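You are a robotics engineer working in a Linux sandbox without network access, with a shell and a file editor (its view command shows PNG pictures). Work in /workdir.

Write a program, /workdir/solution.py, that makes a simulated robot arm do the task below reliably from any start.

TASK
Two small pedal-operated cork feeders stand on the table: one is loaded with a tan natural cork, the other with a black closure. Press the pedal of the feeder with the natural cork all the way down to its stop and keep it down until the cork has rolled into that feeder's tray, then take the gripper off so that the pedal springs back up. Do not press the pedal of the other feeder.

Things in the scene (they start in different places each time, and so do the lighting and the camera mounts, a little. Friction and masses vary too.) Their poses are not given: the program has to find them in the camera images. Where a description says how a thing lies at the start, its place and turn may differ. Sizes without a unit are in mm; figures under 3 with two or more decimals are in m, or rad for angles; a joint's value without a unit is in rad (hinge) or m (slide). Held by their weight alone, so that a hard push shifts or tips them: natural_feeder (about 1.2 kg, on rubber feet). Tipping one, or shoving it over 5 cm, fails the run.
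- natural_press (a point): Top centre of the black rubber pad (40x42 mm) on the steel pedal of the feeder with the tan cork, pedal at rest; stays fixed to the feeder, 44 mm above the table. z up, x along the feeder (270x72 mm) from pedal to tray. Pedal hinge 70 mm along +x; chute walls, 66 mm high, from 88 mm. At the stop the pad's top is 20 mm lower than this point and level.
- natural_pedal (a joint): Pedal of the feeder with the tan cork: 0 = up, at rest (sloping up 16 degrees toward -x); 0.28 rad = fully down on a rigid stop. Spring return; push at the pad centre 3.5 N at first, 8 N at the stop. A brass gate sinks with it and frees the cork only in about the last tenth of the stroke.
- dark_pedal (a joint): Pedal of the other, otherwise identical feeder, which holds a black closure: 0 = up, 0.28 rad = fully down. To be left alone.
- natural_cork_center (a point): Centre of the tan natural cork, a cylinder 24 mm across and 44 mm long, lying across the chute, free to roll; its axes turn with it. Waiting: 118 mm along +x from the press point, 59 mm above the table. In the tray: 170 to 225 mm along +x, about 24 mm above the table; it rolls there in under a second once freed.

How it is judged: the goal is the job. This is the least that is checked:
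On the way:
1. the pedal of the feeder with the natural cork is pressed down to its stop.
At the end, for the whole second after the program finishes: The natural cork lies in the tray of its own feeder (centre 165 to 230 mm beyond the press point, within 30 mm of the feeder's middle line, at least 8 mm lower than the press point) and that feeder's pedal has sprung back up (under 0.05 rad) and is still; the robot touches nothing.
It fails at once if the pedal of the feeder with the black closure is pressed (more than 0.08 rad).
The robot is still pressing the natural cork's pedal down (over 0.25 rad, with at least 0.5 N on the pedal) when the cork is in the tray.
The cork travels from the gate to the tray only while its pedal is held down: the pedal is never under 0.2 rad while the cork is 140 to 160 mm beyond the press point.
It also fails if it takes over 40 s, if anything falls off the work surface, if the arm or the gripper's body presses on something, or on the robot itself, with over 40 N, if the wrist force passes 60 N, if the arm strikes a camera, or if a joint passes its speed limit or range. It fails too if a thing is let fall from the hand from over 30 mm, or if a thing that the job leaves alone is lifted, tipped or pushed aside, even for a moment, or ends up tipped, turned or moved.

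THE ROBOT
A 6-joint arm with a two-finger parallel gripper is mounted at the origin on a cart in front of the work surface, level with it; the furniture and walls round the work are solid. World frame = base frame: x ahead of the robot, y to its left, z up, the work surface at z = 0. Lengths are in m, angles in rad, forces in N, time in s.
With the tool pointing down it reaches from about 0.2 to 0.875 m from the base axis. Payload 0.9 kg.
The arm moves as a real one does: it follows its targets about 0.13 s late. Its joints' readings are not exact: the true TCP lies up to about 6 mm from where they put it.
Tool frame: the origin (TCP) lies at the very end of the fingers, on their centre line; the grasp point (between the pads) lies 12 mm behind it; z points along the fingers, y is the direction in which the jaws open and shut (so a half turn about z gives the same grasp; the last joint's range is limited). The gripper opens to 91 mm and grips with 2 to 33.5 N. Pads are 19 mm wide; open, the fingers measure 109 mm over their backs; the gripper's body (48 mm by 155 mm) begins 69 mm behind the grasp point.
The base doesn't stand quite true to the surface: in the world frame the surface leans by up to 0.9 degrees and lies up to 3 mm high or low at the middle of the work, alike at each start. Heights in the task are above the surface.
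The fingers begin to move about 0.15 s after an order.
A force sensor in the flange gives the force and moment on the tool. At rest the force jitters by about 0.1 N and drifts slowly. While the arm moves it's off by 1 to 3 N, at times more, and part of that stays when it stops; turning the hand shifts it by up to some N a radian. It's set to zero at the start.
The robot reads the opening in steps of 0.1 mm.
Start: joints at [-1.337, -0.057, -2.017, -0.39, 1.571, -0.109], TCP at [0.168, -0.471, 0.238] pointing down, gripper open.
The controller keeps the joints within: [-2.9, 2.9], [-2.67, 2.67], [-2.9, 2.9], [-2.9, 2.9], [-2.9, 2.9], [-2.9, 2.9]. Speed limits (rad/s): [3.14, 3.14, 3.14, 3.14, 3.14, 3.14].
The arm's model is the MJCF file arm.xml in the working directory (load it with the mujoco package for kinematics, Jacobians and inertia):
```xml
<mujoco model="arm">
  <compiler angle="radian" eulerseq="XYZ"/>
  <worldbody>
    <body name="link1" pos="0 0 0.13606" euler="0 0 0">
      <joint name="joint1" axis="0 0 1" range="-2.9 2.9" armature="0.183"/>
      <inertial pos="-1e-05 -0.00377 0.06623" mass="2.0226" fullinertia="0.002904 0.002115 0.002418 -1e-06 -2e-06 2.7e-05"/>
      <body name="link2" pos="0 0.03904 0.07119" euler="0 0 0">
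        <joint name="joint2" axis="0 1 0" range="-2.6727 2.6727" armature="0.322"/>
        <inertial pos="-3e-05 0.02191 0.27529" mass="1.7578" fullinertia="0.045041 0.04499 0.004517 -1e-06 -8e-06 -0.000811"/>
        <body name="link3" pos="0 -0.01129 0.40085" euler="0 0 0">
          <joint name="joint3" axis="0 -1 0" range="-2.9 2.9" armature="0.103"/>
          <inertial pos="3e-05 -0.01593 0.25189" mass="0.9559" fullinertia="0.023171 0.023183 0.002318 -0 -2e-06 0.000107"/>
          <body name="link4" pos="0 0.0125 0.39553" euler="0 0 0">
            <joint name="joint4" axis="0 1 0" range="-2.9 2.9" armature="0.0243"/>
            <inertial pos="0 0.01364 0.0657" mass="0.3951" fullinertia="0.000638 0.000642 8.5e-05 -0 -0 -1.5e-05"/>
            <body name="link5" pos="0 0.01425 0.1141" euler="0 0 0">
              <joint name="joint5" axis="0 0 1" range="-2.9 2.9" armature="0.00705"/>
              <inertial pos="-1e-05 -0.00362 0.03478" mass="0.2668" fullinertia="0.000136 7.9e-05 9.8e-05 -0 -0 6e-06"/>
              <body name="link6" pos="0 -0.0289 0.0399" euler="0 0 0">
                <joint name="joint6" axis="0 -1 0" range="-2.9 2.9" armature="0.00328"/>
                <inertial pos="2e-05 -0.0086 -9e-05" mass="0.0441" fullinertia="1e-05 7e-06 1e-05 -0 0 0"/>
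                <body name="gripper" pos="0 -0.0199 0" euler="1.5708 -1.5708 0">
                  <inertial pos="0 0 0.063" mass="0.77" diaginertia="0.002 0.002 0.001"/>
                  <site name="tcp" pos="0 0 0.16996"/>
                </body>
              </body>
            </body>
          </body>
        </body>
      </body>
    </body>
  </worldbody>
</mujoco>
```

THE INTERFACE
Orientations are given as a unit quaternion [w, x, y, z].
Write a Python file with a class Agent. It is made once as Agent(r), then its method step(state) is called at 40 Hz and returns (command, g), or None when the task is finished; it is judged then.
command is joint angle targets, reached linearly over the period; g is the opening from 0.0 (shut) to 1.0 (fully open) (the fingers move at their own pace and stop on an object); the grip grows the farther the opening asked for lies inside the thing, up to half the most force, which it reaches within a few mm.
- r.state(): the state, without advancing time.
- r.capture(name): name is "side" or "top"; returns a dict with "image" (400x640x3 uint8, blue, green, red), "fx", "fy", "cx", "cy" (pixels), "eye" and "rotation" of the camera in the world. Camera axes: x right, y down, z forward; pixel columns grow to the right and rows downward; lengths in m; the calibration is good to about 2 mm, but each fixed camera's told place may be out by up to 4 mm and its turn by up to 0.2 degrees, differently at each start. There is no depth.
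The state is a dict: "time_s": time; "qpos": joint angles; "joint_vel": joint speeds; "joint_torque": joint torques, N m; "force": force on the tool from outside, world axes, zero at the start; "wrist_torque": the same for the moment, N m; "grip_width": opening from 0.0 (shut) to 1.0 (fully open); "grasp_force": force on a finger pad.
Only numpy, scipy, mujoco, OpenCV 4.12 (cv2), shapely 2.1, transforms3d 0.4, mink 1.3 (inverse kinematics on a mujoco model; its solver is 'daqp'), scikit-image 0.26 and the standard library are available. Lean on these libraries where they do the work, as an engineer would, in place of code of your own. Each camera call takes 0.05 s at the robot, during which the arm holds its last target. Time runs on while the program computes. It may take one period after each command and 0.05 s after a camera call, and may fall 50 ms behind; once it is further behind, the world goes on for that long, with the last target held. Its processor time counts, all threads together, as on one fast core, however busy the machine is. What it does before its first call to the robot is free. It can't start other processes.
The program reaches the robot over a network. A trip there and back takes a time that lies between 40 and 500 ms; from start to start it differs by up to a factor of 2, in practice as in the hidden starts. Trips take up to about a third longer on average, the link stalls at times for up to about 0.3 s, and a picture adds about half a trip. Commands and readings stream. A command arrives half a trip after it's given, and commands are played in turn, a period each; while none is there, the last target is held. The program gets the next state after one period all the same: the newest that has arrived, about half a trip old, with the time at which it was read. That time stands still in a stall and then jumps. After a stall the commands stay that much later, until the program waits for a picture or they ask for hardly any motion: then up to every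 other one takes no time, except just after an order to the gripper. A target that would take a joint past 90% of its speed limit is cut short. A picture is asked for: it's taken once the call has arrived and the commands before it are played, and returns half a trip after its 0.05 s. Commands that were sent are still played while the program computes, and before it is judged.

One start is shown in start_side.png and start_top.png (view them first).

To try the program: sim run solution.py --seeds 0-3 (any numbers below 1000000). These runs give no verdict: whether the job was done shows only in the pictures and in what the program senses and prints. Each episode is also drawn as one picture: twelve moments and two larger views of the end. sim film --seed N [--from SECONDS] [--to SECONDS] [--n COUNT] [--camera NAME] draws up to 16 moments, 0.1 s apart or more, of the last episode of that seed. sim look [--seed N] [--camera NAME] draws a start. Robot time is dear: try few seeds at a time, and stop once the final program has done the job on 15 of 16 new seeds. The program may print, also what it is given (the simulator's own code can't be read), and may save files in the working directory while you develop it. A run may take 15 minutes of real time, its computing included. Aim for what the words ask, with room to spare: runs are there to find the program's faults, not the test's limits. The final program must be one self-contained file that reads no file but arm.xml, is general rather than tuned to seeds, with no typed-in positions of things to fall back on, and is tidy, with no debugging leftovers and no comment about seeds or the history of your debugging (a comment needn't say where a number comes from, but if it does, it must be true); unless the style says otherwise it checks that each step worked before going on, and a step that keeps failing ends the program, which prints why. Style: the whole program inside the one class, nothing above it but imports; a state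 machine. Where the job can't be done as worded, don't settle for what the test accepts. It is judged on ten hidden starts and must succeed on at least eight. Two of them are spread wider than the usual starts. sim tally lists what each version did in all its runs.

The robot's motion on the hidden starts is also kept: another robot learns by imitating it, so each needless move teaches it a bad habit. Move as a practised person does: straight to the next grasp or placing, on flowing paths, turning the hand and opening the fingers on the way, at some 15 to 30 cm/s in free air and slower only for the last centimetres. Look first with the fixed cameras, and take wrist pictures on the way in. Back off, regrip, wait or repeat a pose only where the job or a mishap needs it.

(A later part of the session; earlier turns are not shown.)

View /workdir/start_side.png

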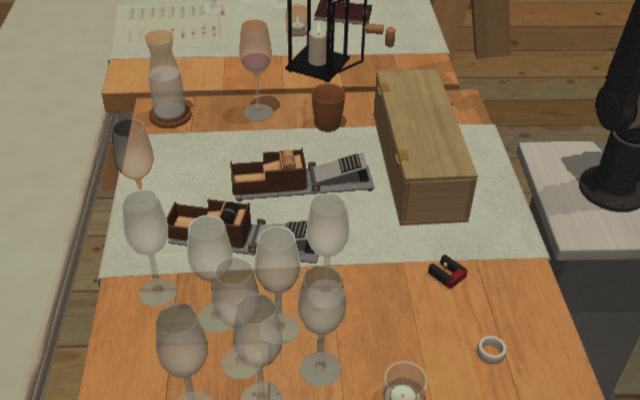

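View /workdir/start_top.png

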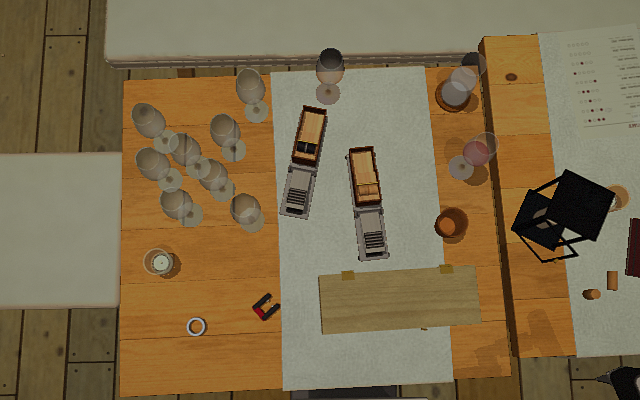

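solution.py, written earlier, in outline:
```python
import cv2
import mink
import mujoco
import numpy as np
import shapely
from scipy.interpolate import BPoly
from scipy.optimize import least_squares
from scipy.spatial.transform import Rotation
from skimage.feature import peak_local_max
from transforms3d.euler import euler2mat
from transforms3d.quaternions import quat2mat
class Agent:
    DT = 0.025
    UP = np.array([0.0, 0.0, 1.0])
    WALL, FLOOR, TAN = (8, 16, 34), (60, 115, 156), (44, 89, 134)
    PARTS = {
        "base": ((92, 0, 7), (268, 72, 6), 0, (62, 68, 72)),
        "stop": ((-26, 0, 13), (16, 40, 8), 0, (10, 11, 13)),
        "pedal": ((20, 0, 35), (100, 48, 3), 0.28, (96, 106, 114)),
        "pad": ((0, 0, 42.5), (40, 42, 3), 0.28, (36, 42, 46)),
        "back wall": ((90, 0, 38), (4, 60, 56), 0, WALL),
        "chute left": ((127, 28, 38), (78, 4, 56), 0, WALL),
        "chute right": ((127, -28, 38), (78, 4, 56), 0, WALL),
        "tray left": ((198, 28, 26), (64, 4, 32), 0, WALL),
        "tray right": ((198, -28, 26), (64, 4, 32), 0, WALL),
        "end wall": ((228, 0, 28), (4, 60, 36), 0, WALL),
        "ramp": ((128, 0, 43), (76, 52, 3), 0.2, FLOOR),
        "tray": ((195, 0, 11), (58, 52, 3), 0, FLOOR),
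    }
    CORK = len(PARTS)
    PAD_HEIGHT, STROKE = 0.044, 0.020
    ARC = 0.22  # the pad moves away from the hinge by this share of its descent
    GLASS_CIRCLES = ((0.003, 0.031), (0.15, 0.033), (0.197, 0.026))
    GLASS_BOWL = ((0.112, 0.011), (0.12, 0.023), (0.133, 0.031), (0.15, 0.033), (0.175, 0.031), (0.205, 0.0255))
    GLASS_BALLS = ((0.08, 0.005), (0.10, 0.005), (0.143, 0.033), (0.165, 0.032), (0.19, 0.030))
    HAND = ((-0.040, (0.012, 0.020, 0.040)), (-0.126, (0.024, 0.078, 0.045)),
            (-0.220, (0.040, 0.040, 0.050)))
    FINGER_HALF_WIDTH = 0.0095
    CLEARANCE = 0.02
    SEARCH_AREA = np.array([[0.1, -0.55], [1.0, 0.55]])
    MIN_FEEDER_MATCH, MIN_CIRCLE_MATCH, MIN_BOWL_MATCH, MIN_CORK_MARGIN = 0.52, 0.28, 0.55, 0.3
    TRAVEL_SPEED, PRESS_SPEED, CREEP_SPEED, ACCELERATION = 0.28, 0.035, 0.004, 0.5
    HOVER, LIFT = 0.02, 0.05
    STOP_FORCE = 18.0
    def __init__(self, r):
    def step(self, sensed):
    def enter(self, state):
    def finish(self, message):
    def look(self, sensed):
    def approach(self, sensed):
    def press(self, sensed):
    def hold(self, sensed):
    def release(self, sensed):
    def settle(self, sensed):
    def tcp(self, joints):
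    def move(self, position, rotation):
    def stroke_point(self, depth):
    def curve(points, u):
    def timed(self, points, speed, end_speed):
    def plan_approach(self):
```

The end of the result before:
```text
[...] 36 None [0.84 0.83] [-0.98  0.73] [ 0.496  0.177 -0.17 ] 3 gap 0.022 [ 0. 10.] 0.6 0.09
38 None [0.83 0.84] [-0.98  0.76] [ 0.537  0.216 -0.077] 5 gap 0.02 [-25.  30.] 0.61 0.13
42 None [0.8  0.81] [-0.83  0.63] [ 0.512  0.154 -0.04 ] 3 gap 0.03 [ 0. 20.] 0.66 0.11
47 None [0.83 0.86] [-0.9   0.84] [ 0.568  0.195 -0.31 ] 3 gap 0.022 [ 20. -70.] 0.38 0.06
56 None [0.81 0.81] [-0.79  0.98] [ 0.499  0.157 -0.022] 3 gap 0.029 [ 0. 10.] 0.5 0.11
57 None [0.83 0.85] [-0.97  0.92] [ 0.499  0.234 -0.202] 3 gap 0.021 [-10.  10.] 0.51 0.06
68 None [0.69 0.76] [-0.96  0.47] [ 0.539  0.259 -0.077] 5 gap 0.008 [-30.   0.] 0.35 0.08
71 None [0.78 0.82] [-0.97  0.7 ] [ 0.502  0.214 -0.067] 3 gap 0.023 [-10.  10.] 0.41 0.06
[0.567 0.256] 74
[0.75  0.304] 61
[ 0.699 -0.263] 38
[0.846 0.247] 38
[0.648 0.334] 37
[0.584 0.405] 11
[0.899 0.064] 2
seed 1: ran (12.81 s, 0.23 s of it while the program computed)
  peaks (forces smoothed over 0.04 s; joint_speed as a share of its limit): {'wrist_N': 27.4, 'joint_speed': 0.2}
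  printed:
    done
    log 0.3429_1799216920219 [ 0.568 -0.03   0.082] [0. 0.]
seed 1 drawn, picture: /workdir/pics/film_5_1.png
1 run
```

View /workdir/pics/film_5_1.png

```bash
cd /workdir; cat > ana.py <<'E'
import pickle,sys,glob,os,numpy as np,cv2
from solution import Agent
a=Agent(None)
def runs(): return sorted(glob.glob('data/run_*'),key=lambda f:f.split('_')[-1])
def table(f,start=0):
    log,pics,info=pickle.load(open(f,'rb'))
    for i,(n,st,c) in enumerate(log):
        p=a.tcp(st['qpos'])[0];q=a.tcp(c)[0]
        if i>=start and (n!='approach' or i%6==0 or log[min(i+10,len(log)-1)][0]!='approach'): print(i,n,'%.3f'%st['time_s'],'cmd',((q-info['touch'])*1000).round(1),'act',((p-info['touch'])*1000).round(1),'F',st['force'].round(1),round(st['grip_width'],2))
if __name__=='__main__':
    np.set_printoptions(suppress=True)
    table(runs()[int(sys.argv[1])])
E
python ana.py -1
python - <<'E'
from ana import *
log,pics,info=pickle.load(open(runs()[-1],'rb'))
T=[cv2.resize(v['image'][80:260,300:440],None,fx=2.2,fy=2.2,interpolation=cv2.INTER_CUBIC) for n,i,v in pics if n=='top']
S=[cv2.resize(v['image'][0:240,180:460],None,fx=2.2,fy=2.2,interpolation=cv2.INTER_CUBIC) for n,i,v in pics if n=='side']
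print([(n,i) for n,i,v in pics])
T=np.hstack(T);S=np.hstack(S);w=max(T.shape[1],S.shape[1])
cv2.imwrite('z.png',np.vstack([np.pad(x,((0,0),(0,w-x.shape[1]),(0,0))) for x in (T,S)]))
E
```

View /workdir/z.png

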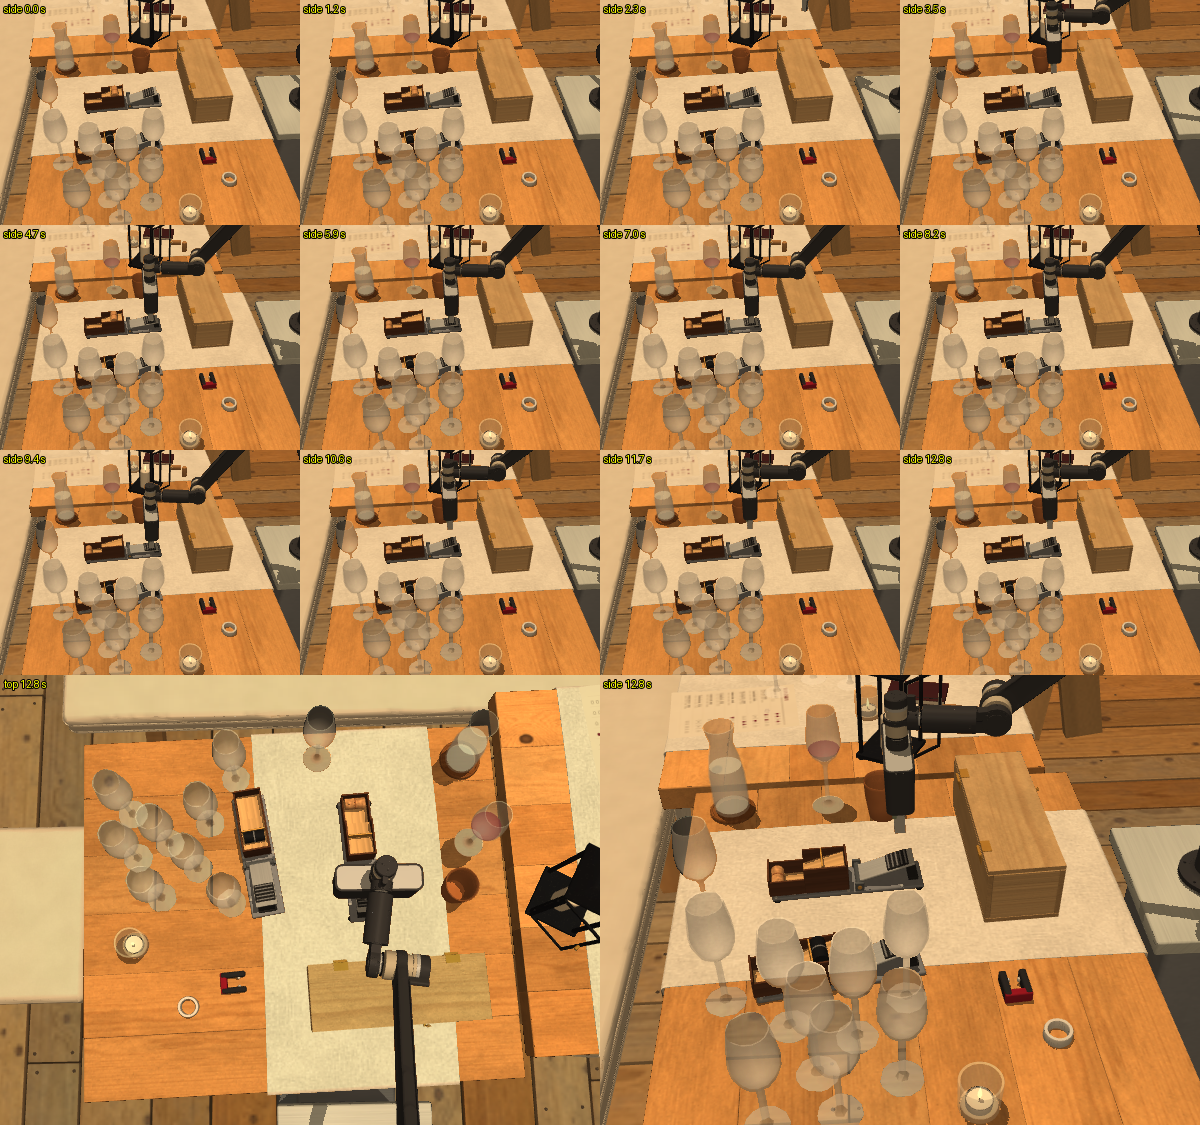

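```text
0 look 0.000 cmd [-399.5 -439.5  191.6] act [-399.5 -439.5  191.6] F [0. 0. 0.] 1.0
6 approach 0.892 cmd [-395.7 -435.3  191.6] act [-399.5 -439.5  191.6] F [ 0.1  0.  -0.1] 1.0
12 approach 1.042 cmd [-384.4 -422.9  191.6] act [-399.5 -439.3  191.4] F [-0.1 -0.5  0.7] 1.0
18 approach 1.192 cmd [-365.7 -402.3  191.6] act [-396.9 -435.2  190.4] F [-0.4  0.1 -0.1] 0.84
24 approach 1.333 cmd [-339.6 -373.6  191.5] act [-387. -425.  191.] F [ 0.3 -0.7  0.8] 0.61
30 approach 1.467 cmd [-311.5 -342.7  191.1] act [-371.5 -408.5  191.3] F [ 0.4  0.4 -0.8] 0.39
36 approach 1.633 cmd [-283.3 -311.7  190.3] act [-344.3 -379.1  191.4] F [-0.8  1.3 -0.7] 0.12
42 approach 1.783 cmd [-255.2 -280.8  189.1] act [-316.9 -349.4  191.1] F [-0.7  0.9  0.8] 0.01
48 approach 1.942 cmd [-227.1 -249.8  187.2] act [-287.5 -317.   190.5] F [ 2.2  2.1 -0.2] 0.0
54 approach 2.083 cmd [-199.  -218.9  184.4] act [-260.8 -287.1  189.2] F [ 1.7  2.3 -0.1] 0.0
60 approach 2.233 cmd [-171.  -188.1  180.4] act [-232.9 -256.   187.8] F [ 3.   1.5 -0.6] 0.0
66 approach 2.383 cmd [-143.1 -157.4  174.9] act [-205.5 -224.8  184.9] F [1.3 2.3 0.7] 0.0
72 approach 2.542 cmd [-115.4 -127.   167.3] act [-176.7 -191.9  180.2] F [1.  2.8 0.5] 0.0
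78 approach 2.683 cmd [-88.1 -97.  156.9] act [-150.6 -163.   175.4] F [1.2 1.3 1.1] 0.0
84 approach 2.842 cmd [-61.7 -67.9 142.5] act [-121.5 -130.8  168. ] F [1.8 2.3 0.5] 0.0
90 approach 2.975 cmd [-37.2 -40.9 122.2] act [ -97.3 -104.1  159.5] F [-0.1  3.2 -0.2] 0.0
96 approach 3.142 cmd [-16.6 -18.2  93.9] act [-67.8 -71.5 144.8] F [1.1 3.8 0.6] 0.0
102 approach 3.283 cmd [-4.6 -5.1 61.8] act [-44.  -44.5 127. ] F [ 1.7  4.3 -0.1] 0.0
107 approach 3.417 cmd [-1.  -1.1 40.3] act [-24.5 -23.1 104.3] F [2.6 4.3 1.4] 0.0
108 approach 3.433 cmd [-0.7 -0.7 36.9] act [-22.4 -20.7 101. ] F [2.2 3.4 1.4] 0.0
109 approach 3.458 cmd [-0.4 -0.5 33.7] act [-19.5 -17.4  95.8] F [1.2 3.7 1.3] 0.0
110 approach 3.492 cmd [-0.3 -0.3 30.8] act [-16.  -13.3  88.8] F [ 1.5  3.3 -1.2] 0.0
111 approach 3.508 cmd [-0.2 -0.2 28.2] act [-14.4 -11.5  85.2] F [0.2 4.4 0.9] 0.0
112 approach 3.533 cmd [-0.1 -0.1 26. ] act [-12.3  -9.   79.9] F [-0.7  4.  -0.4] 0.0
113 approach 3.567 cmd [-0. -0. 24.] act [-9.8 -6.1 72.8] F [ 0.4  3.6 -1.1] 0.0
114 approach 3.583 cmd [-0.  -0.  22.4] act [-8.7 -4.9 69.4] F [ 0.7  3.9 -1.7] 0.0
115 approach 3.608 cmd [-0. -0. 21.] act [-7.1 -3.3 64.6] F [ 1.4  4.3 -1.5] 0.0
116 approach 3.633 cmd [-0. -0. 20.] act [-5.6 -1.9 60.1] F [ 1.7  3.8 -1.1] 0.0
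117 press 3.658 cmd [ 0.  -0.  19.1] act [-4.2 -0.8 55.8] F [ 1.2  4.1 -0.8] 0.0
118 press 3.692 cmd [ 0.  -0.  18.3] act [-2.9  0.3 50.3] F [ 0.8  3.3 -0.8] 0.0
119 press 3.717 cmd [ 0.  -0.  17.4] act [-2.2  1.1 46.3] F [1.5 3.9 0. ] 0.0
120 press 3.742 cmd [-0.   0.  16.5] act [-1.7  1.6 42.6] F [ 2.1  4.1 -0. ] 0.0
121 press 3.767 cmd [ 0.  -0.  15.6] act [-1.3  2.1 39.1] F [ 1.3  4.8 -0.7] 0.0
122 press 3.792 cmd [-0.   0.  14.7] act [-1.1  2.4 35.9] F [1.9 4.  0.1] 0.0
123 press 3.817 cmd [-0.   0.  13.9] act [-0.8  2.7 32.9] F [ 2.   4.2 -0.6] 0.0
124 press 3.842 cmd [-0. -0. 13.] act [-0.7  2.7 30.3] F [ 1.   4.2 -0. ] 0.0
125 press 3.867 cmd [-0.  -0.  12.1] act [-0.5  2.7 28. ] F [ 0.8  3.9 -0.5] 0.0
126 press 3.883 cmd [-0.  -0.  11.3] act [-0.4  2.6 26.6] F [1.2 3.6 0.2] 0.0
127 press 3.900 cmd [ 0.  -0.  10.4] act [-0.4  2.5 25.4] F [0.6 3.9 0.1] 0.0
128 press 3.933 cmd [-0.  -0.   9.5] act [-0.3  2.2 23.3] F [ 0.9  4.1 -0.6] 0.0
129 press 3.950 cmd [-0.  -0.   8.6] act [-0.2  2.  22.3] F [ 0.6  3.6 -0.8] 0.0
130 press 3.983 cmd [-0.  -0.   7.7] act [-0.1  1.6 20.8] F [0.7 4.1 0.1] 0.0
131 press 4.017 cmd [-0.  -0.   6.9] act [ 0.   1.2 19.3] F [ 0.9  4.2 -0. ] 0.0
132 press 4.042 cmd [-0.  0.  6.] act [ 0.1  0.8 18.3] F [1.1 4.5 0.1] 0.0
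133 press 4.067 cmd [-0.  -0.   5.1] act [ 0.1  0.4 17.4] F [1.6 4.7 0.2] 0.0
134 press 4.092 cmd [ 0.  -0.   4.2] act [ 0.1  0.1 16.4] F [ 1.4  4.2 -0.4] 0.0
135 press 4.117 cmd [-0.  -0.   3.4] act [ 0.1 -0.4 15.5] F [1.9 3.5 0.6] 0.0
136 press 4.142 cmd [ 0.  -0.   2.5] act [ 0.  -0.9 14.6] F [1.3 3.5 0.6] 0.0
137 press 4.158 cmd [-0.   0.   1.6] act [ 0.  -0.9 13.9] F [1.4 3.9 0.6] 0.0
138 press 4.175 cmd [-0.  -0.   0.8] act [ 0.  -0.9 13.3] F [1.3 3.7 0.6] 0.0
139 press 4.208 cmd [-0.  -0.  -0.1] act [ 0.  -0.8 12.1] F [ 1.5  3.3 -0.1] 0.0
140 press 4.233 cmd [-0.2 -0.  -1. ] act [ 0.  -0.7 11.1] F [ 1.5  3.3 -0. ] 0.0
141 press 4.250 cmd [-0.4 -0.  -1.9] act [ 0.  -0.7 10.5] F [1.1 3.4 0.1] 0.0
142 press 4.283 cmd [-0.6 -0.  -2.7] act [ 0.  -0.6  9.3] F [1.  4.2 0.2] 0.0
143 press 4.317 cmd [-0.8 -0.1 -3.6] act [ 0.1 -0.6  8.2] F [-0.3  3.8  3.1] 0.0
144 press 4.333 cmd [-1.  -0.1 -4.5] act [ 0.2 -0.7  7.8] F [-1.1  3.7  3.8] 0.0
145 press 4.358 cmd [-1.2 -0.1 -5.4] act [ 0.3 -0.7  7.1] F [-0.6  4.   3.5] 0.0
146 press 4.392 cmd [-1.4 -0.1 -6.2] act [ 0.4 -0.7  6. ] F [-1.4  3.5  4.1] 0.0
147 press 4.417 cmd [-1.6 -0.1 -7.1] act [ 0.4 -0.7  5.2] F [-1.1  3.1  4. ] 0.0
148 press 4.433 cmd [-1.8 -0.1 -8. ] act [ 0.3 -0.7  4.6] F [-1.1  3.   3.9] 0.0
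149 press 4.467 cmd [-1.9 -0.2 -8.9] act [ 0.3 -0.7  3.4] F [-1.4  3.3  4.1] 0.0
150 press 4.483 cmd [-2.1 -0.2 -9.8] act [ 0.2 -0.7  2.8] F [-1.4  3.2  4.5] 0.0
151 press 4.508 cmd [ -2.3  -0.2 -10.6] act [ 0.1 -0.7  1.8] F [-1.4  3.2  4.5] 0.0
152 press 4.533 cmd [ -2.5  -0.2 -11.5] act [ 0.  -0.7  0.9] F [-1.6  3.4  4.5] 0.0
153 press 4.567 cmd [ -2.7  -0.2 -12.4] act [-0.3 -0.7 -0.4] F [-1.6  3.4  5. ] 0.0
154 press 4.583 cmd [ -2.7  -0.2 -12.5] act [-0.4 -0.7 -1. ] F [-2.2  3.   5.6] 0.0
155 press 4.617 cmd [ -2.8  -0.2 -12.6] act [-0.7 -0.7 -2.3] F [-2.6  2.8  5.5] 0.0
156 press 4.642 cmd [ -2.8  -0.2 -12.7] act [-0.9 -0.8 -3.2] F [-2.2  2.6  5.8] 0.0
157 press 4.658 cmd [ -2.8  -0.2 -12.8] act [-1.1 -0.8 -3.9] F [-2.5  2.6  5.2] 0.0
158 press 4.675 cmd [ -2.8  -0.2 -12.9] act [-1.2 -0.8 -4.5] F [-2.6  2.6  5.3] 0.0
159 press 4.708 cmd [ -2.8  -0.2 -13. ] act [-1.5 -0.8 -5.7] F [-2.3  2.5  5.1] 0.0
160 press 4.742 cmd [ -2.9  -0.2 -13.1] act [-1.7 -0.8 -6.8] F [-2.2  3.1  5.7] 0.0
161 press 4.758 cmd [ -2.9  -0.2 -13.2] act [-1.9 -0.9 -7.4] F [-2.5  2.8  6.2] 0.0
162 press 4.783 cmd [ -2.9  -0.2 -13.3] act [-2.  -0.9 -8.2] F [-2.7  3.   5.8] 0.0
163 press 4.808 cmd [ -2.9  -0.2 -13.4] act [-2.2 -0.9 -9.1] F [-2.5  3.2  6.4] 0.0
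164 press 4.833 cmd [ -3.   -0.2 -13.5] act [-2.3 -0.9 -9.9] F [-2.3  3.   6.4] 0.0
165 press 4.858 cmd [ -3.   -0.2 -13.6] act [ -2.4  -0.9 -10.5] F [-2.   2.9  6.2] 0.0
166 press 4.892 cmd [ -3.   -0.2 -13.7] act [ -2.5  -0.9 -11.2] F [-2.3  2.8  6.3] 0.0
167 press 4.908 cmd [ -3.   -0.2 -13.8] act [ -2.6  -1.  -11.4] F [-2.7  2.7  6.1] 0.0
168 press 4.925 cmd [ -3.   -0.3 -13.9] act [ -2.6  -1.  -11.6] F [-2.8  2.8  5.9] 0.0
169 press 4.967 cmd [ -3.1  -0.3 -14. ] act [ -2.7  -1.  -12. ] F [-2.7  2.3  6. ] 0.0
170 press 4.992 cmd [ -3.1  -0.3 -14.1] act [ -2.7  -1.  -12.1] F [-2.8  2.3  6.3] 0.0
171 press 5.017 cmd [ -3.1  -0.3 -14.2] act [ -2.7  -1.  -12.3] F [-2.6  2.6  6.5] 0.0
172 press 5.033 cmd [ -3.1  -0.3 -14.3] act [ -2.7  -1.  -12.3] F [-2.6  2.7  6.5] 0.0
173 press 5.058 cmd [ -3.2  -0.3 -14.4] act [ -2.7  -1.  -12.5] F [-2.8  2.9  6.6] 0.0
174 press 5.075 cmd [ -3.2  -0.3 -14.5] act [ -2.7  -1.  -12.5] F [-2.8  2.9  6.3] 0.0
175 press 5.108 cmd [ -3.2  -0.3 -14.6] act [ -2.8  -1.  -12.7] F [-2.5  2.9  6.7] 0.0
176 press 5.142 cmd [ -3.2  -0.3 -14.7] act [ -2.8  -1.  -12.8] F [-2.4  2.9  6.9] 0.0
177 press 5.167 cmd [ -3.2  -0.3 -14.8] act [ -2.8  -1.  -12.9] F [-2.7  3.2  6.7] 0.0
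178 press 5.192 cmd [ -3.3  -0.3 -14.9] act [ -2.8  -1.  -13. ] F [-2.7  3.1  7.1] 0.0
179 press 5.217 cmd [ -3.3  -0.3 -15. ] act [ -2.8  -1.  -13. ] F [-2.6  3.4  6.9] 0.0
180 press 5.233 cmd [ -3.3  -0.3 -15.1] act [ -2.8  -1.  -13.1] F [-2.6  3.7  6.9] 0.0
181 press 5.267 cmd [ -3.3  -0.3 -15.2] act [ -2.8  -1.  -13.2] F [-2.7  3.6  6.7] 0.0
182 press 5.292 cmd [ -3.3  -0.3 -15.3] act [ -2.8  -1.  -13.3] F [-2.8  3.3  6.8] 0.0
183 press 5.308 cmd [ -3.4  -0.3 -15.4] act [ -2.8  -1.  -13.4] F [-2.8  3.5  6.9] 0.0
184 press 5.342 cmd [ -3.4  -0.3 -15.5] act [ -2.8  -1.  -13.5] F [-2.7  3.3  6.9] 0.0
185 press 5.367 cmd [ -3.4  -0.3 -15.6] act [ -2.8  -1.  -13.6] F [-2.7  3.4  7.2] 0.0
186 press 5.383 cmd [ -3.4  -0.3 -15.7] act [ -2.9  -1.  -13.6] F [-2.8  3.2  7.1] 0.0
187 press 5.417 cmd [ -3.5  -0.3 -15.8] act [ -2.9  -1.  -13.7] F [-2.5  3.1  7. ] 0.0
188 press 5.425 cmd [ -3.5  -0.3 -15.9] act [ -2.9  -1.  -13.8] F [-2.7  3.1  6.9] 0.0
189 press 5.467 cmd [ -3.5  -0.3 -16. ] act [ -2.9  -1.  -13.9] F [-3.1  3.1  7.4] 0.0
190 press 5.492 cmd [ -3.5  -0.3 -16.1] act [ -2.9  -1.  -14. ] F [-2.8  3.1  7.2] 0.0
191 press 5.517 cmd [ -3.5  -0.3 -16.2] act [ -2.9  -1.  -14. ] F [-2.9  3.   7.6] 0.0
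192 press 5.525 cmd [ -3.6  -0.3 -16.3] act [ -2.9  -1.  -14.1] F [-2.8  3.   7.4] 0.0
193 press 5.550 cmd [ -3.6  -0.3 -16.4] act [ -2.9  -1.  -14.2] F [-2.8  3.1  7.4] 0.0
194 press 5.583 cmd [ -3.6  -0.3 -16.5] act [ -2.9  -1.  -14.3] F [-3.1  3.2  7.5] 0.0
195 press 5.617 cmd [ -3.6  -0.3 -16.6] act [ -2.9  -1.  -14.4] F [-3.3  3.2  7.4] 0.0
196 press 5.633 cmd [ -3.7  -0.3 -16.7] act [ -2.9  -1.  -14.4] F [-3.   3.2  7.4] 0.0
197 press 5.667 cmd [ -3.7  -0.3 -16.8] act [ -2.9  -1.  -14.5] F [-2.9  3.   7.5] 0.0
198 press 5.692 cmd [ -3.7  -0.3 -16.9] act [ -2.8  -1.  -14.5] F [-2.4  3.   7.2] 0.0
199 press 5.708 cmd [ -3.7  -0.3 -17. ] act [ -2.8  -1.  -14.5] F [-2.8  3.1  7.2] 0.0
200 press 5.733 cmd [ -3.7  -0.3 -17.1] act [ -2.8  -1.  -14.6] F [-2.9  3.3  7.5] 0.0
201 press 5.758 cmd [ -3.8  -0.3 -17.2] act [ -2.8  -1.  -14.7] F [-2.9  3.1  7.4] 0.0
202 press 5.792 cmd [ -3.8  -0.3 -17.3] act [ -2.8  -1.  -14.8] F [-3.   2.8  7.4] 0.0
203 press 5.817 cmd [ -3.8  -0.3 -17.4] act [ -2.8  -1.  -14.9] F [-2.9  2.9  7.3] 0.0
204 press 5.833 cmd [ -3.8  -0.3 -17.5] act [ -2.8  -1.  -14.9] F [-2.9  2.8  7.6] 0.0
205 press 5.867 cmd [ -3.9  -0.3 -17.6] act [ -2.8  -1.  -15.1] F [-2.7  2.9  7.6] 0.0
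206 press 5.892 cmd [ -3.9  -0.3 -17.7] act [ -2.8  -1.  -15.1] F [-3.2  3.   7.3] 0.0
207 press 5.908 cmd [ -3.9  -0.3 -17.8] act [ -2.8  -1.  -15.2] F [-3.1  3.2  7.4] 0.0
208 press 5.933 cmd [ -3.9  -0.3 -17.9] act [ -2.8  -1.  -15.3] F [-3.   3.1  7.5] 0.0
209 press 5.967 cmd [ -3.9  -0.3 -18. ] act [ -2.8  -1.  -15.4] F [-3.6  3.3  7.6] 0.0
210 press 5.992 cmd [ -4.   -0.3 -18.1] act [ -2.8  -1.  -15.5] F [-3.8  3.1  7.6] 0.0
211 press 6.008 cmd [ -4.   -0.3 -18.2] act [ -2.8  -1.  -15.5] F [-3.4  3.2  7.6] 0.0
212 press 6.033 cmd [ -4.   -0.3 -18.3] act [ -2.9  -1.  -15.6] F [-3.3  2.8  7.9] 0.0
213 press 6.050 cmd [ -4.   -0.3 -18.4] act [ -2.9  -1.  -15.7] F [-3.   3.2  7.8] 0.0
214 press 6.092 cmd [ -4.1  -0.3 -18.5] act [ -2.9  -1.  -15.8] F [-2.9  3.3  7.7] 0.0
215 press 6.108 cmd [ -4.1  -0.3 -18.6] act [ -2.9  -1.  -15.9] F [-3.1  3.4  7.7] 0.0
216 press 6.142 cmd [ -4.1  -0.3 -18.7] act [ -2.9  -1.  -16. ] F [-3.2  3.3  7.6] 0.0
217 press 6.167 cmd [ -4.1  -0.3 -18.8] act [ -2.9  -1.  -16.1] F [-3.3  2.9  7.6] 0.0
218 press 6.183 cmd [ -4.1  -0.3 -18.9] act [ -2.9  -1.  -16.1] F [-3.2  3.1  7.7] 0.0
219 press 6.217 cmd [ -4.2  -0.3 -19. ] act [ -2.9  -1.  -16.2] F [-3.8  3.4  8.5] 0.0
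220 press 6.242 cmd [ -4.2  -0.3 -19.1] act [ -2.9  -1.  -16.2] F [-4.1  3.3  9. ] 0.0
221 press 6.267 cmd [ -4.2  -0.3 -19.2] act [ -2.9  -1.  -16.3] F [-4.7  3.5  9.3] 0.0
222 press 6.283 cmd [ -4.2  -0.3 -19.3] act [ -2.9  -1.  -16.3] F [-4.8  3.5  9.3] 0.0
223 press 6.308 cmd [ -4.2  -0.3 -19.4] act [ -2.9  -1.  -16.3] F [-5.   3.4 10.1] 0.0
224 press 6.333 cmd [ -4.3  -0.4 -19.5] act [ -2.9  -1.  -16.3] F [-5.5  3.9 10.2] 0.0
225 press 6.358 cmd [ -4.3  -0.4 -19.6] act [ -2.9  -1.  -16.3] F [-5.6  3.7 10.6] 0.0
226 press 6.383 cmd [ -4.3  -0.4 -19.7] act [ -2.8  -1.  -16.3] F [-6.1  3.6 11. ] 0.0
227 press 6.417 cmd [ -4.3  -0.4 -19.8] act [ -2.8  -1.  -16.4] F [-6.3  3.6 11.6] 0.0
228 press 6.442 cmd [ -4.4  -0.4 -19.9] act [ -2.8  -1.  -16.4] F [-6.4  3.8 11.9] 0.0
229 press 6.467 cmd [ -4.4  -0.4 -20. ] act [ -2.8  -1.  -16.4] F [-6.7  3.8 12.2] 0.0
230 press 6.492 cmd [ -4.4  -0.4 -20.1] act [ -2.8  -1.  -16.4] F [-6.9  3.6 12.5] 0.0
231 press 6.508 cmd [ -4.4  -0.4 -20.2] act [ -2.8  -1.  -16.4] F [-6.7  3.6 13. ] 0.0
232 press 6.542 cmd [ -4.4  -0.4 -20.3] act [ -2.8  -1.  -16.5] F [-7.4  3.8 13.4] 0.0
233 press 6.558 cmd [ -4.4  -0.4 -20.4] act [ -2.8  -1.  -16.5] F [-7.2  3.7 13.7] 0.0
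234 press 6.583 cmd [ -4.4  -0.4 -20.5] act [ -2.8  -1.  -16.5] F [-7.7  3.8 14.1] 0.0
235 press 6.617 cmd [ -4.4  -0.4 -20.6] act [ -2.8  -1.  -16.5] F [-8.   3.8 14.6] 0.0
236 press 6.642 cmd [ -4.4  -0.4 -20.7] act [ -2.8  -1.  -16.5] F [-8.2  3.9 15.1] 0.0
237 press 6.667 cmd [ -4.4  -0.4 -20.8] act [ -2.8  -1.  -16.6] F [-8.5  3.9 15.8] 0.0
238 press 6.675 cmd [ -4.4  -0.4 -20.9] act [ -2.8  -1.  -16.6] F [-8.5  3.9 15.5] 0.0
239 press 6.708 cmd [ -4.4  -0.4 -21. ] act [ -2.8  -1.  -16.6] F [-9.1  4.  16.3] 0.0
240 press 6.742 cmd [ -4.4  -0.4 -21.1] act [ -2.8  -1.  -16.6] F [-9.3  3.9 16.7] 0.0
241 press 6.750 cmd [ -4.4  -0.4 -21.2] act [ -2.8  -1.  -16.6] F [-9.3  4.1 16.8] 0.0
242 press 6.792 cmd [ -4.4  -0.4 -21.3] act [ -2.8  -1.  -16.7] F [-9.6  4.1 17.4] 0.0
243 press 6.808 cmd [ -4.4  -0.4 -21.4] act [ -2.8  -1.  -16.7] F [-9.9  4.4 17.7] 0.0
244 press 6.842 cmd [ -4.4  -0.4 -21.4] act [ -2.8  -1.  -16.7] F [-10.7   4.3  18.2] 0.0
245 hold 6.867 cmd [ -4.4  -0.4 -21.4] act [ -2.8  -1.  -16.7] F [-10.7   4.4  18.7] 0.0
246 hold 7.192 cmd [ -4.4  -0.4 -21.4] act [ -2.7  -1.  -16.9] F [-14.3   4.5  23.2] 0.0
247 hold 7.225 cmd [ -4.4  -0.4 -21.4] act [ -2.7  -1.  -16.9] F [-13.9   4.3  23.1] 0.0
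248 hold 7.250 cmd [ -4.4  -0.4 -21.4] act [ -2.7  -1.  -16.9] F [-14.2   4.4  23.2] 0.0
249 hold 7.275 cmd [ -4.4  -0.4 -21.4] act [ -2.7  -1.  -16.9] F [-13.9   4.3  23. ] 0.0
250 hold 7.300 cmd [ -4.4  -0.4 -21.4] act [ -2.7  -1.  -16.9] F [-14.1   4.4  22.9] 0.0
251 hold 7.333 cmd [ -4.4  -0.4 -21.4] act [ -2.7  -1.  -16.9] F [-14.    4.5  23. ] 0.0
252 hold 7.350 cmd [ -4.4  -0.4 -21.4] act [ -2.7  -1.  -16.9] F [-14.1   4.2  23. ] 0.0
253 hold 7.375 cmd [ -4.4  -0.4 -21.4] act [ -2.7  -1.  -16.9] F [-14.1   4.6  23.1] 0.0
254 hold 7.392 cmd [ -4.4  -0.4 -21.4] act [ -2.7  -1.  -16.9] F [-14.1   4.3  23.1] 0.0
255 hold 7.425 cmd [ -4.4  -0.4 -21.4] act [ -2.7  -1.  -16.9] F [-14.2   4.3  23. ] 0.0
256 hold 7.450 cmd [ -4.4  -0.4 -21.4] act [ -2.7  -1.  -16.9] F [-13.9   4.4  23.1] 0.0
257 hold 7.483 cmd [ -4.4  -0.4 -21.4] act [ -2.7  -1.  -16.9] F [-14.1   4.5  23.2] 0.0
258 hold 7.817 cmd [ -4.4  -0.4 -21.4] act [ -2.7  -1.  -16.9] F [-14.1   4.4  23.3] 0.0
259 hold 7.842 cmd [ -4.4  -0.4 -21.4] act [ -2.7  -1.  -16.9] F [-14.1   4.5  23.1] 0.0
260 hold 7.867 cmd [ -4.4  -0.4 -21.4] act [ -2.7  -1.  -16.9] F [-14.    4.4  23.3] 0.0
261 hold 7.892 cmd [ -4.4  -0.4 -21.4] act [ -2.7  -1.  -16.9] F [-14.    4.3  23.1] 0.0
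262 hold 7.908 cmd [ -4.4  -0.4 -21.4] act [ -2.7  -1.  -16.9] F [-13.8   4.4  23.1] 0.0
263 hold 7.925 cmd [ -4.4  -0.4 -21.4] act [ -2.7  -1.  -16.9] F [-14.1   4.4  23.1] 0.0
264 hold 7.950 cmd [ -4.4  -0.4 -21.4] act [ -2.7  -1.1 -16.9] F [-14.    4.4  23.1] 0.0
265 hold 7.992 cmd [ -4.4  -0.4 -21.4] act [ -2.7  -1.  -16.9] F [-13.8   4.5  23.3] 0.0
266 hold 8.017 cmd [ -4.4  -0.4 -21.4] act [ -2.7  -1.  -16.9] F [-14.    4.4  23.4] 0.0
267 hold 8.033 cmd [ -4.4  -0.4 -21.4] act [ -2.7  -1.  -16.9] F [-14.    4.2  23.2] 0.0
268 hold 8.058 cmd [ -4.4  -0.4 -21.4] act [ -2.7  -1.1 -16.9] F [-14.2   4.5  23.4] 0.0
269 hold 8.092 cmd [ -4.4  -0.4 -21.4] act [ -2.7  -1.  -16.9] F [-14.    4.3  23.4] 0.0
270 hold 8.417 cmd [ -4.4  -0.4 -21.4] act [ -2.7  -1.  -16.9] F [-14.    4.3  23.3] 0.0
271 hold 8.450 cmd [ -4.4  -0.4 -21.4] act [ -2.7  -1.  -16.9] F [-13.9   4.5  23.1] 0.0
272 hold 8.467 cmd [ -4.4  -0.4 -21.4] act [ -2.7  -1.  -16.9] F [-13.9   4.3  23.2] 0.0
273 hold 8.492 cmd [ -4.4  -0.4 -21.4] act [ -2.7  -1.  -16.9] F [-13.8   4.5  23.2] 0.0
274 hold 8.508 cmd [ -4.4  -0.4 -21.4] act [ -2.7  -1.  -16.9] F [-14.    4.2  23.4] 0.0
275 hold 8.550 cmd [ -4.4  -0.4 -21.4] act [ -2.7  -1.  -16.9] F [-14.    4.5  23.4] 0.0
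276 hold 8.575 cmd [ -4.4  -0.4 -21.4] act [ -2.7  -1.  -16.9] F [-14.1   4.2  23.2] 0.0
277 hold 8.600 cmd [ -4.4  -0.4 -21.4] act [ -2.7  -1.  -16.9] F [-14.1   4.5  23.2] 0.0
278 hold 8.625 cmd [ -4.4  -0.4 -21.4] act [ -2.7  -1.  -16.9] F [-13.8   4.1  23.3] 0.0
279 hold 8.642 cmd [ -4.4  -0.4 -21.4] act [ -2.7  -1.  -16.9] F [-14.1   4.3  23.3] 0.0
280 hold 8.667 cmd [ -4.4  -0.4 -21.4] act [ -2.7  -1.  -16.9] F [-14.2   4.5  23.3] 0.0
281 hold 8.700 cmd [ -4.4  -0.4 -21.4] act [ -2.7  -1.  -16.9] F [-14.2   4.5  23.3] 0.0
282 hold 9.008 cmd [ -4.4  -0.4 -21.4] act [ -2.7  -1.  -16.9] F [-14.2   4.3  23.3] 0.0
283 hold 9.050 cmd [ -4.4  -0.4 -21.4] act [ -2.7  -1.  -16.9] F [-14.1   4.4  23.2] 0.0
284 hold 9.067 cmd [ -4.4  -0.4 -21.4] act [ -2.7  -1.  -16.9] F [-14.2   4.5  23.2] 0.0
285 hold 9.092 cmd [ -4.4  -0.4 -21.4] act [ -2.7  -1.  -16.9] F [-14.1   4.4  23.2] 0.0
286 release 9.433 cmd [ -4.4  -0.4 -21.2] act [ -2.7  -1.  -16.9] F [-13.9   4.5  23.2] 0.0
287 release 9.450 cmd [ -4.3  -0.4 -20.7] act [ -2.7  -1.  -16.9] F [-14.1   4.3  23.4] 0.0
288 release 9.483 cmd [ -4.2  -0.3 -19.9] act [ -2.7  -1.  -16.9] F [-14.    4.5  23.4] 0.0
289 release 9.508 cmd [ -4.1  -0.3 -18.8] act [ -2.7  -1.  -16.9] F [-14.1   4.3  23.2] 0.0
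290 release 9.525 cmd [ -4.   -0.3 -17.4] act [ -2.7  -1.  -16.9] F [-14.1   4.2  23.2] 0.0
291 release 9.558 cmd [ -3.8  -0.3 -15.7] act [ -2.7  -1.  -16.9] F [-13.9   4.3  23.4] 0.0
292 release 9.583 cmd [ -3.6  -0.3 -13.6] act [ -2.7  -1.  -16.9] F [-14.2   4.3  23.2] 0.0
293 release 9.600 cmd [ -3.4  -0.3 -11.2] act [ -2.7  -1.  -16.9] F [-13.9   4.4  23.3] 0.0
294 release 9.633 cmd [-3.1 -0.3 -8.5] act [ -2.7  -1.  -16.9] F [-13.8   4.5  23.1] 0.0
295 release 9.658 cmd [-2.9 -0.2 -5.5] act [ -2.7  -1.  -16.9] F [-14.4   4.3  23.4] 0.0
296 release 9.675 cmd [-2.6 -0.2 -2.1] act [ -2.7  -1.  -16.9] F [-13.9   4.6  23.2] 0.0
297 release 9.708 cmd [-2.3 -0.2  1.5] act [ -2.7  -1.  -16.9] F [-14.    4.4  23.2] 0.0
298 release 9.725 cmd [-2.1 -0.2  5.3] act [ -2.7  -1.  -16.9] F [-13.    4.   22.4] 0.0
299 release 9.758 cmd [-1.8 -0.2  9.1] act [ -2.8  -1.  -16.7] F [-8.9  3.7 18.1] 0.0
300 release 9.783 cmd [-1.6 -0.1 12.9] act [ -2.9  -1.  -16.5] F [-5.2  2.9 13.1] 0.0
301 release 9.808 cmd [-1.4 -0.1 16.7] act [ -3.   -1.  -16.2] F [-0.7  2.5  7.5] 0.0
302 release 9.833 cmd [-1.2 -0.1 20.5] act [ -3.   -1.  -15.6] F [1.  2.4 5.9] 0.0
303 release 9.850 cmd [-1.  -0.1 24.3] act [ -2.9  -1.  -14.8] F [0.8 2.5 5.8] 0.0
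304 release 9.883 cmd [-0.8 -0.1 28. ] act [ -2.7  -0.9 -12.8] F [1.7 2.7 4.6] 0.0
305 release 9.908 cmd [-0.7 -0.1 31.8] act [ -2.5  -0.9 -10.9] F [1.7 2.9 4.2] 0.0
306 release 9.925 cmd [-0.6 -0.  35.6] act [-2.3 -0.9 -9.6] F [2.5 2.9 3.5] 0.0
307 release 9.950 cmd [-0.4 -0.  39.4] act [-2.  -0.8 -7.2] F [4.2 2.8 2.2] 0.0
308 release 9.975 cmd [-0.3 -0.  43.2] act [-1.6 -0.7 -4.4] F [4.3 3.4 1.8] 0.0
309 release 9.992 cmd [-0.2 -0.  47. ] act [-1.4 -0.7 -2.3] F [4.6 3.4 1.4] 0.0
310 release 10.033 cmd [-0.2 -0.  50.7] act [-1.  -0.3  2.9] F [4.6 3.  1.6] 0.0
311 release 10.058 cmd [-0.1 -0.  54. ] act [-1.1 -0.1  6. ] F [4.2 4.  1.5] 0.0
312 release 10.075 cmd [-0.1 -0.  57.1] act [-1.1  0.1  8.1] F [4.1 3.3 1.2] 0.0
313 release 10.100 cmd [-0.  -0.  59.8] act [-1.6  0.4 11.1] F [2.2 3.7 0.3] 0.0
314 release 10.125 cmd [-0.  -0.  62.2] act [-2.2  0.6 13.9] F [1.6 3.6 0.3] 0.0
315 release 10.142 cmd [-0.  -0.  64.2] act [-2.5  0.6 15.9] F [2.  3.1 0.1] 0.0
316 release 10.175 cmd [-0. -0. 66.] act [-2.8  0.5 20.3] F [1.7 4.4 0. ] 0.0
317 release 10.208 cmd [-0.  -0.  67.4] act [-2.7  0.2 25.1] F [1.4 2.9 0.2] 0.0
318 release 10.217 cmd [-0.  -0.  68.6] act [-2.7  0.1 26.4] F [1.6 2.8 0.4] 0.0
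319 release 10.258 cmd [-0.  -0.  69.4] act [-2.5 -0.4 32.6] F [2.1 3.3 1.1] 0.0
320 release 10.275 cmd [-0.  -0.  69.8] act [-2.4 -0.4 35.1] F [1.7 2.3 0.4] 0.0
321 release 10.300 cmd [-0.  0. 70.] act [-2.2 -0.2 38.9] F [ 2.8  3.  -0.3] 0.0
322 settle 10.333 cmd [-0.  0. 70.] act [-2.  -0.2 43.7] F [ 2.   3.3 -0.4] 0.0
323 settle 10.358 cmd [-0.  0. 70.] act [-1.8 -0.3 47.1] F [2.2 3.6 0.3] 0.0
324 settle 10.383 cmd [-0.  0. 70.] act [-1.7 -0.4 50.3] F [1.5 3.7 0.5] 0.0
325 settle 10.408 cmd [-0.  0. 70.] act [-1.6 -0.4 53.2] F [1.5 3.3 0.2] 0.0
326 settle 10.425 cmd [-0.  0. 70.] act [-1.5 -0.4 55. ] F [1.3 3.9 0.7] 0.0
327 settle 10.458 cmd [-0.  0. 70.] act [-1.4 -0.4 58.3] F [1.8 3.8 0.5] 0.0
328 settle 10.467 cmd [-0.  0. 70.] act [-1.4 -0.4 59.1] F [1.6 3.8 0.1] 0.0
329 settle 10.508 cmd [-0.  0. 70.] act [-1.2 -0.3 62.4] F [ 2.   3.3 -0.1] 0.0
330 settle 10.533 cmd [-0.  0. 70.] act [-1.  -0.3 64.1] F [ 1.   3.7 -0.4] 0.0
331 settle 10.558 cmd [-0.  0. 70.] act [-0.9 -0.3 65.4] F [ 1.2  3.2 -0.4] 0.0
332 settle 10.583 cmd [-0.  0. 70.] act [-0.8 -0.2 66.4] F [ 1.6  4.  -0.1] 0.0
333 settle 10.600 cmd [-0.  0. 70.] act [-0.7 -0.2 66.9] F [ 2.3  3.8 -0.3] 0.0
334 settle 10.633 cmd [-0.  0. 70.] act [-0.7 -0.2 67.7] F [ 1.5  3.6 -0.5] 0.0
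335 settle 10.650 cmd [-0.  0. 70.] act [-0.7 -0.1 67.9] F [ 1.4  3.7 -0.1] 0.0
336 settle 10.683 cmd [-0.  0. 70.] act [-0.7 -0.1 68.3] F [ 1.1  3.3 -0.1] 0.0
337 settle 10.708 cmd [-0.  0. 70.] act [-0.6 -0.1 68.5] F [ 1.4  3.5 -0.2] 0.0
338 settle 10.733 cmd [-0.  0. 70.] act [-0.6 -0.1 68.6] F [ 1.5  3.4 -0.2] 0.0
339 settle 10.758 cmd [-0.  0. 70.] act [-0.6 -0.  68.8] F [ 1.2  3.5 -0.5] 0.0
340 settle 10.783 cmd [-0.  0. 70.] act [-0.6 -0.  68.9] F [ 1.6  3.9 -0.2] 0.0
341 settle 10.808 cmd [-0.  0. 70.] act [-0.5  0.  69. ] F [ 1.3  3.5 -0.2] 0.0
342 settle 10.833 cmd [-0.  0. 70.] act [-0.5  0.  69.1] F [ 1.6  3.7 -0.2] 0.0
[('top', 0), ('side', 0), ('top', 245), ('top', 257), ('top', 269), ('top', 281), ('side', 285), ('top', 342), ('side', 342)]
```

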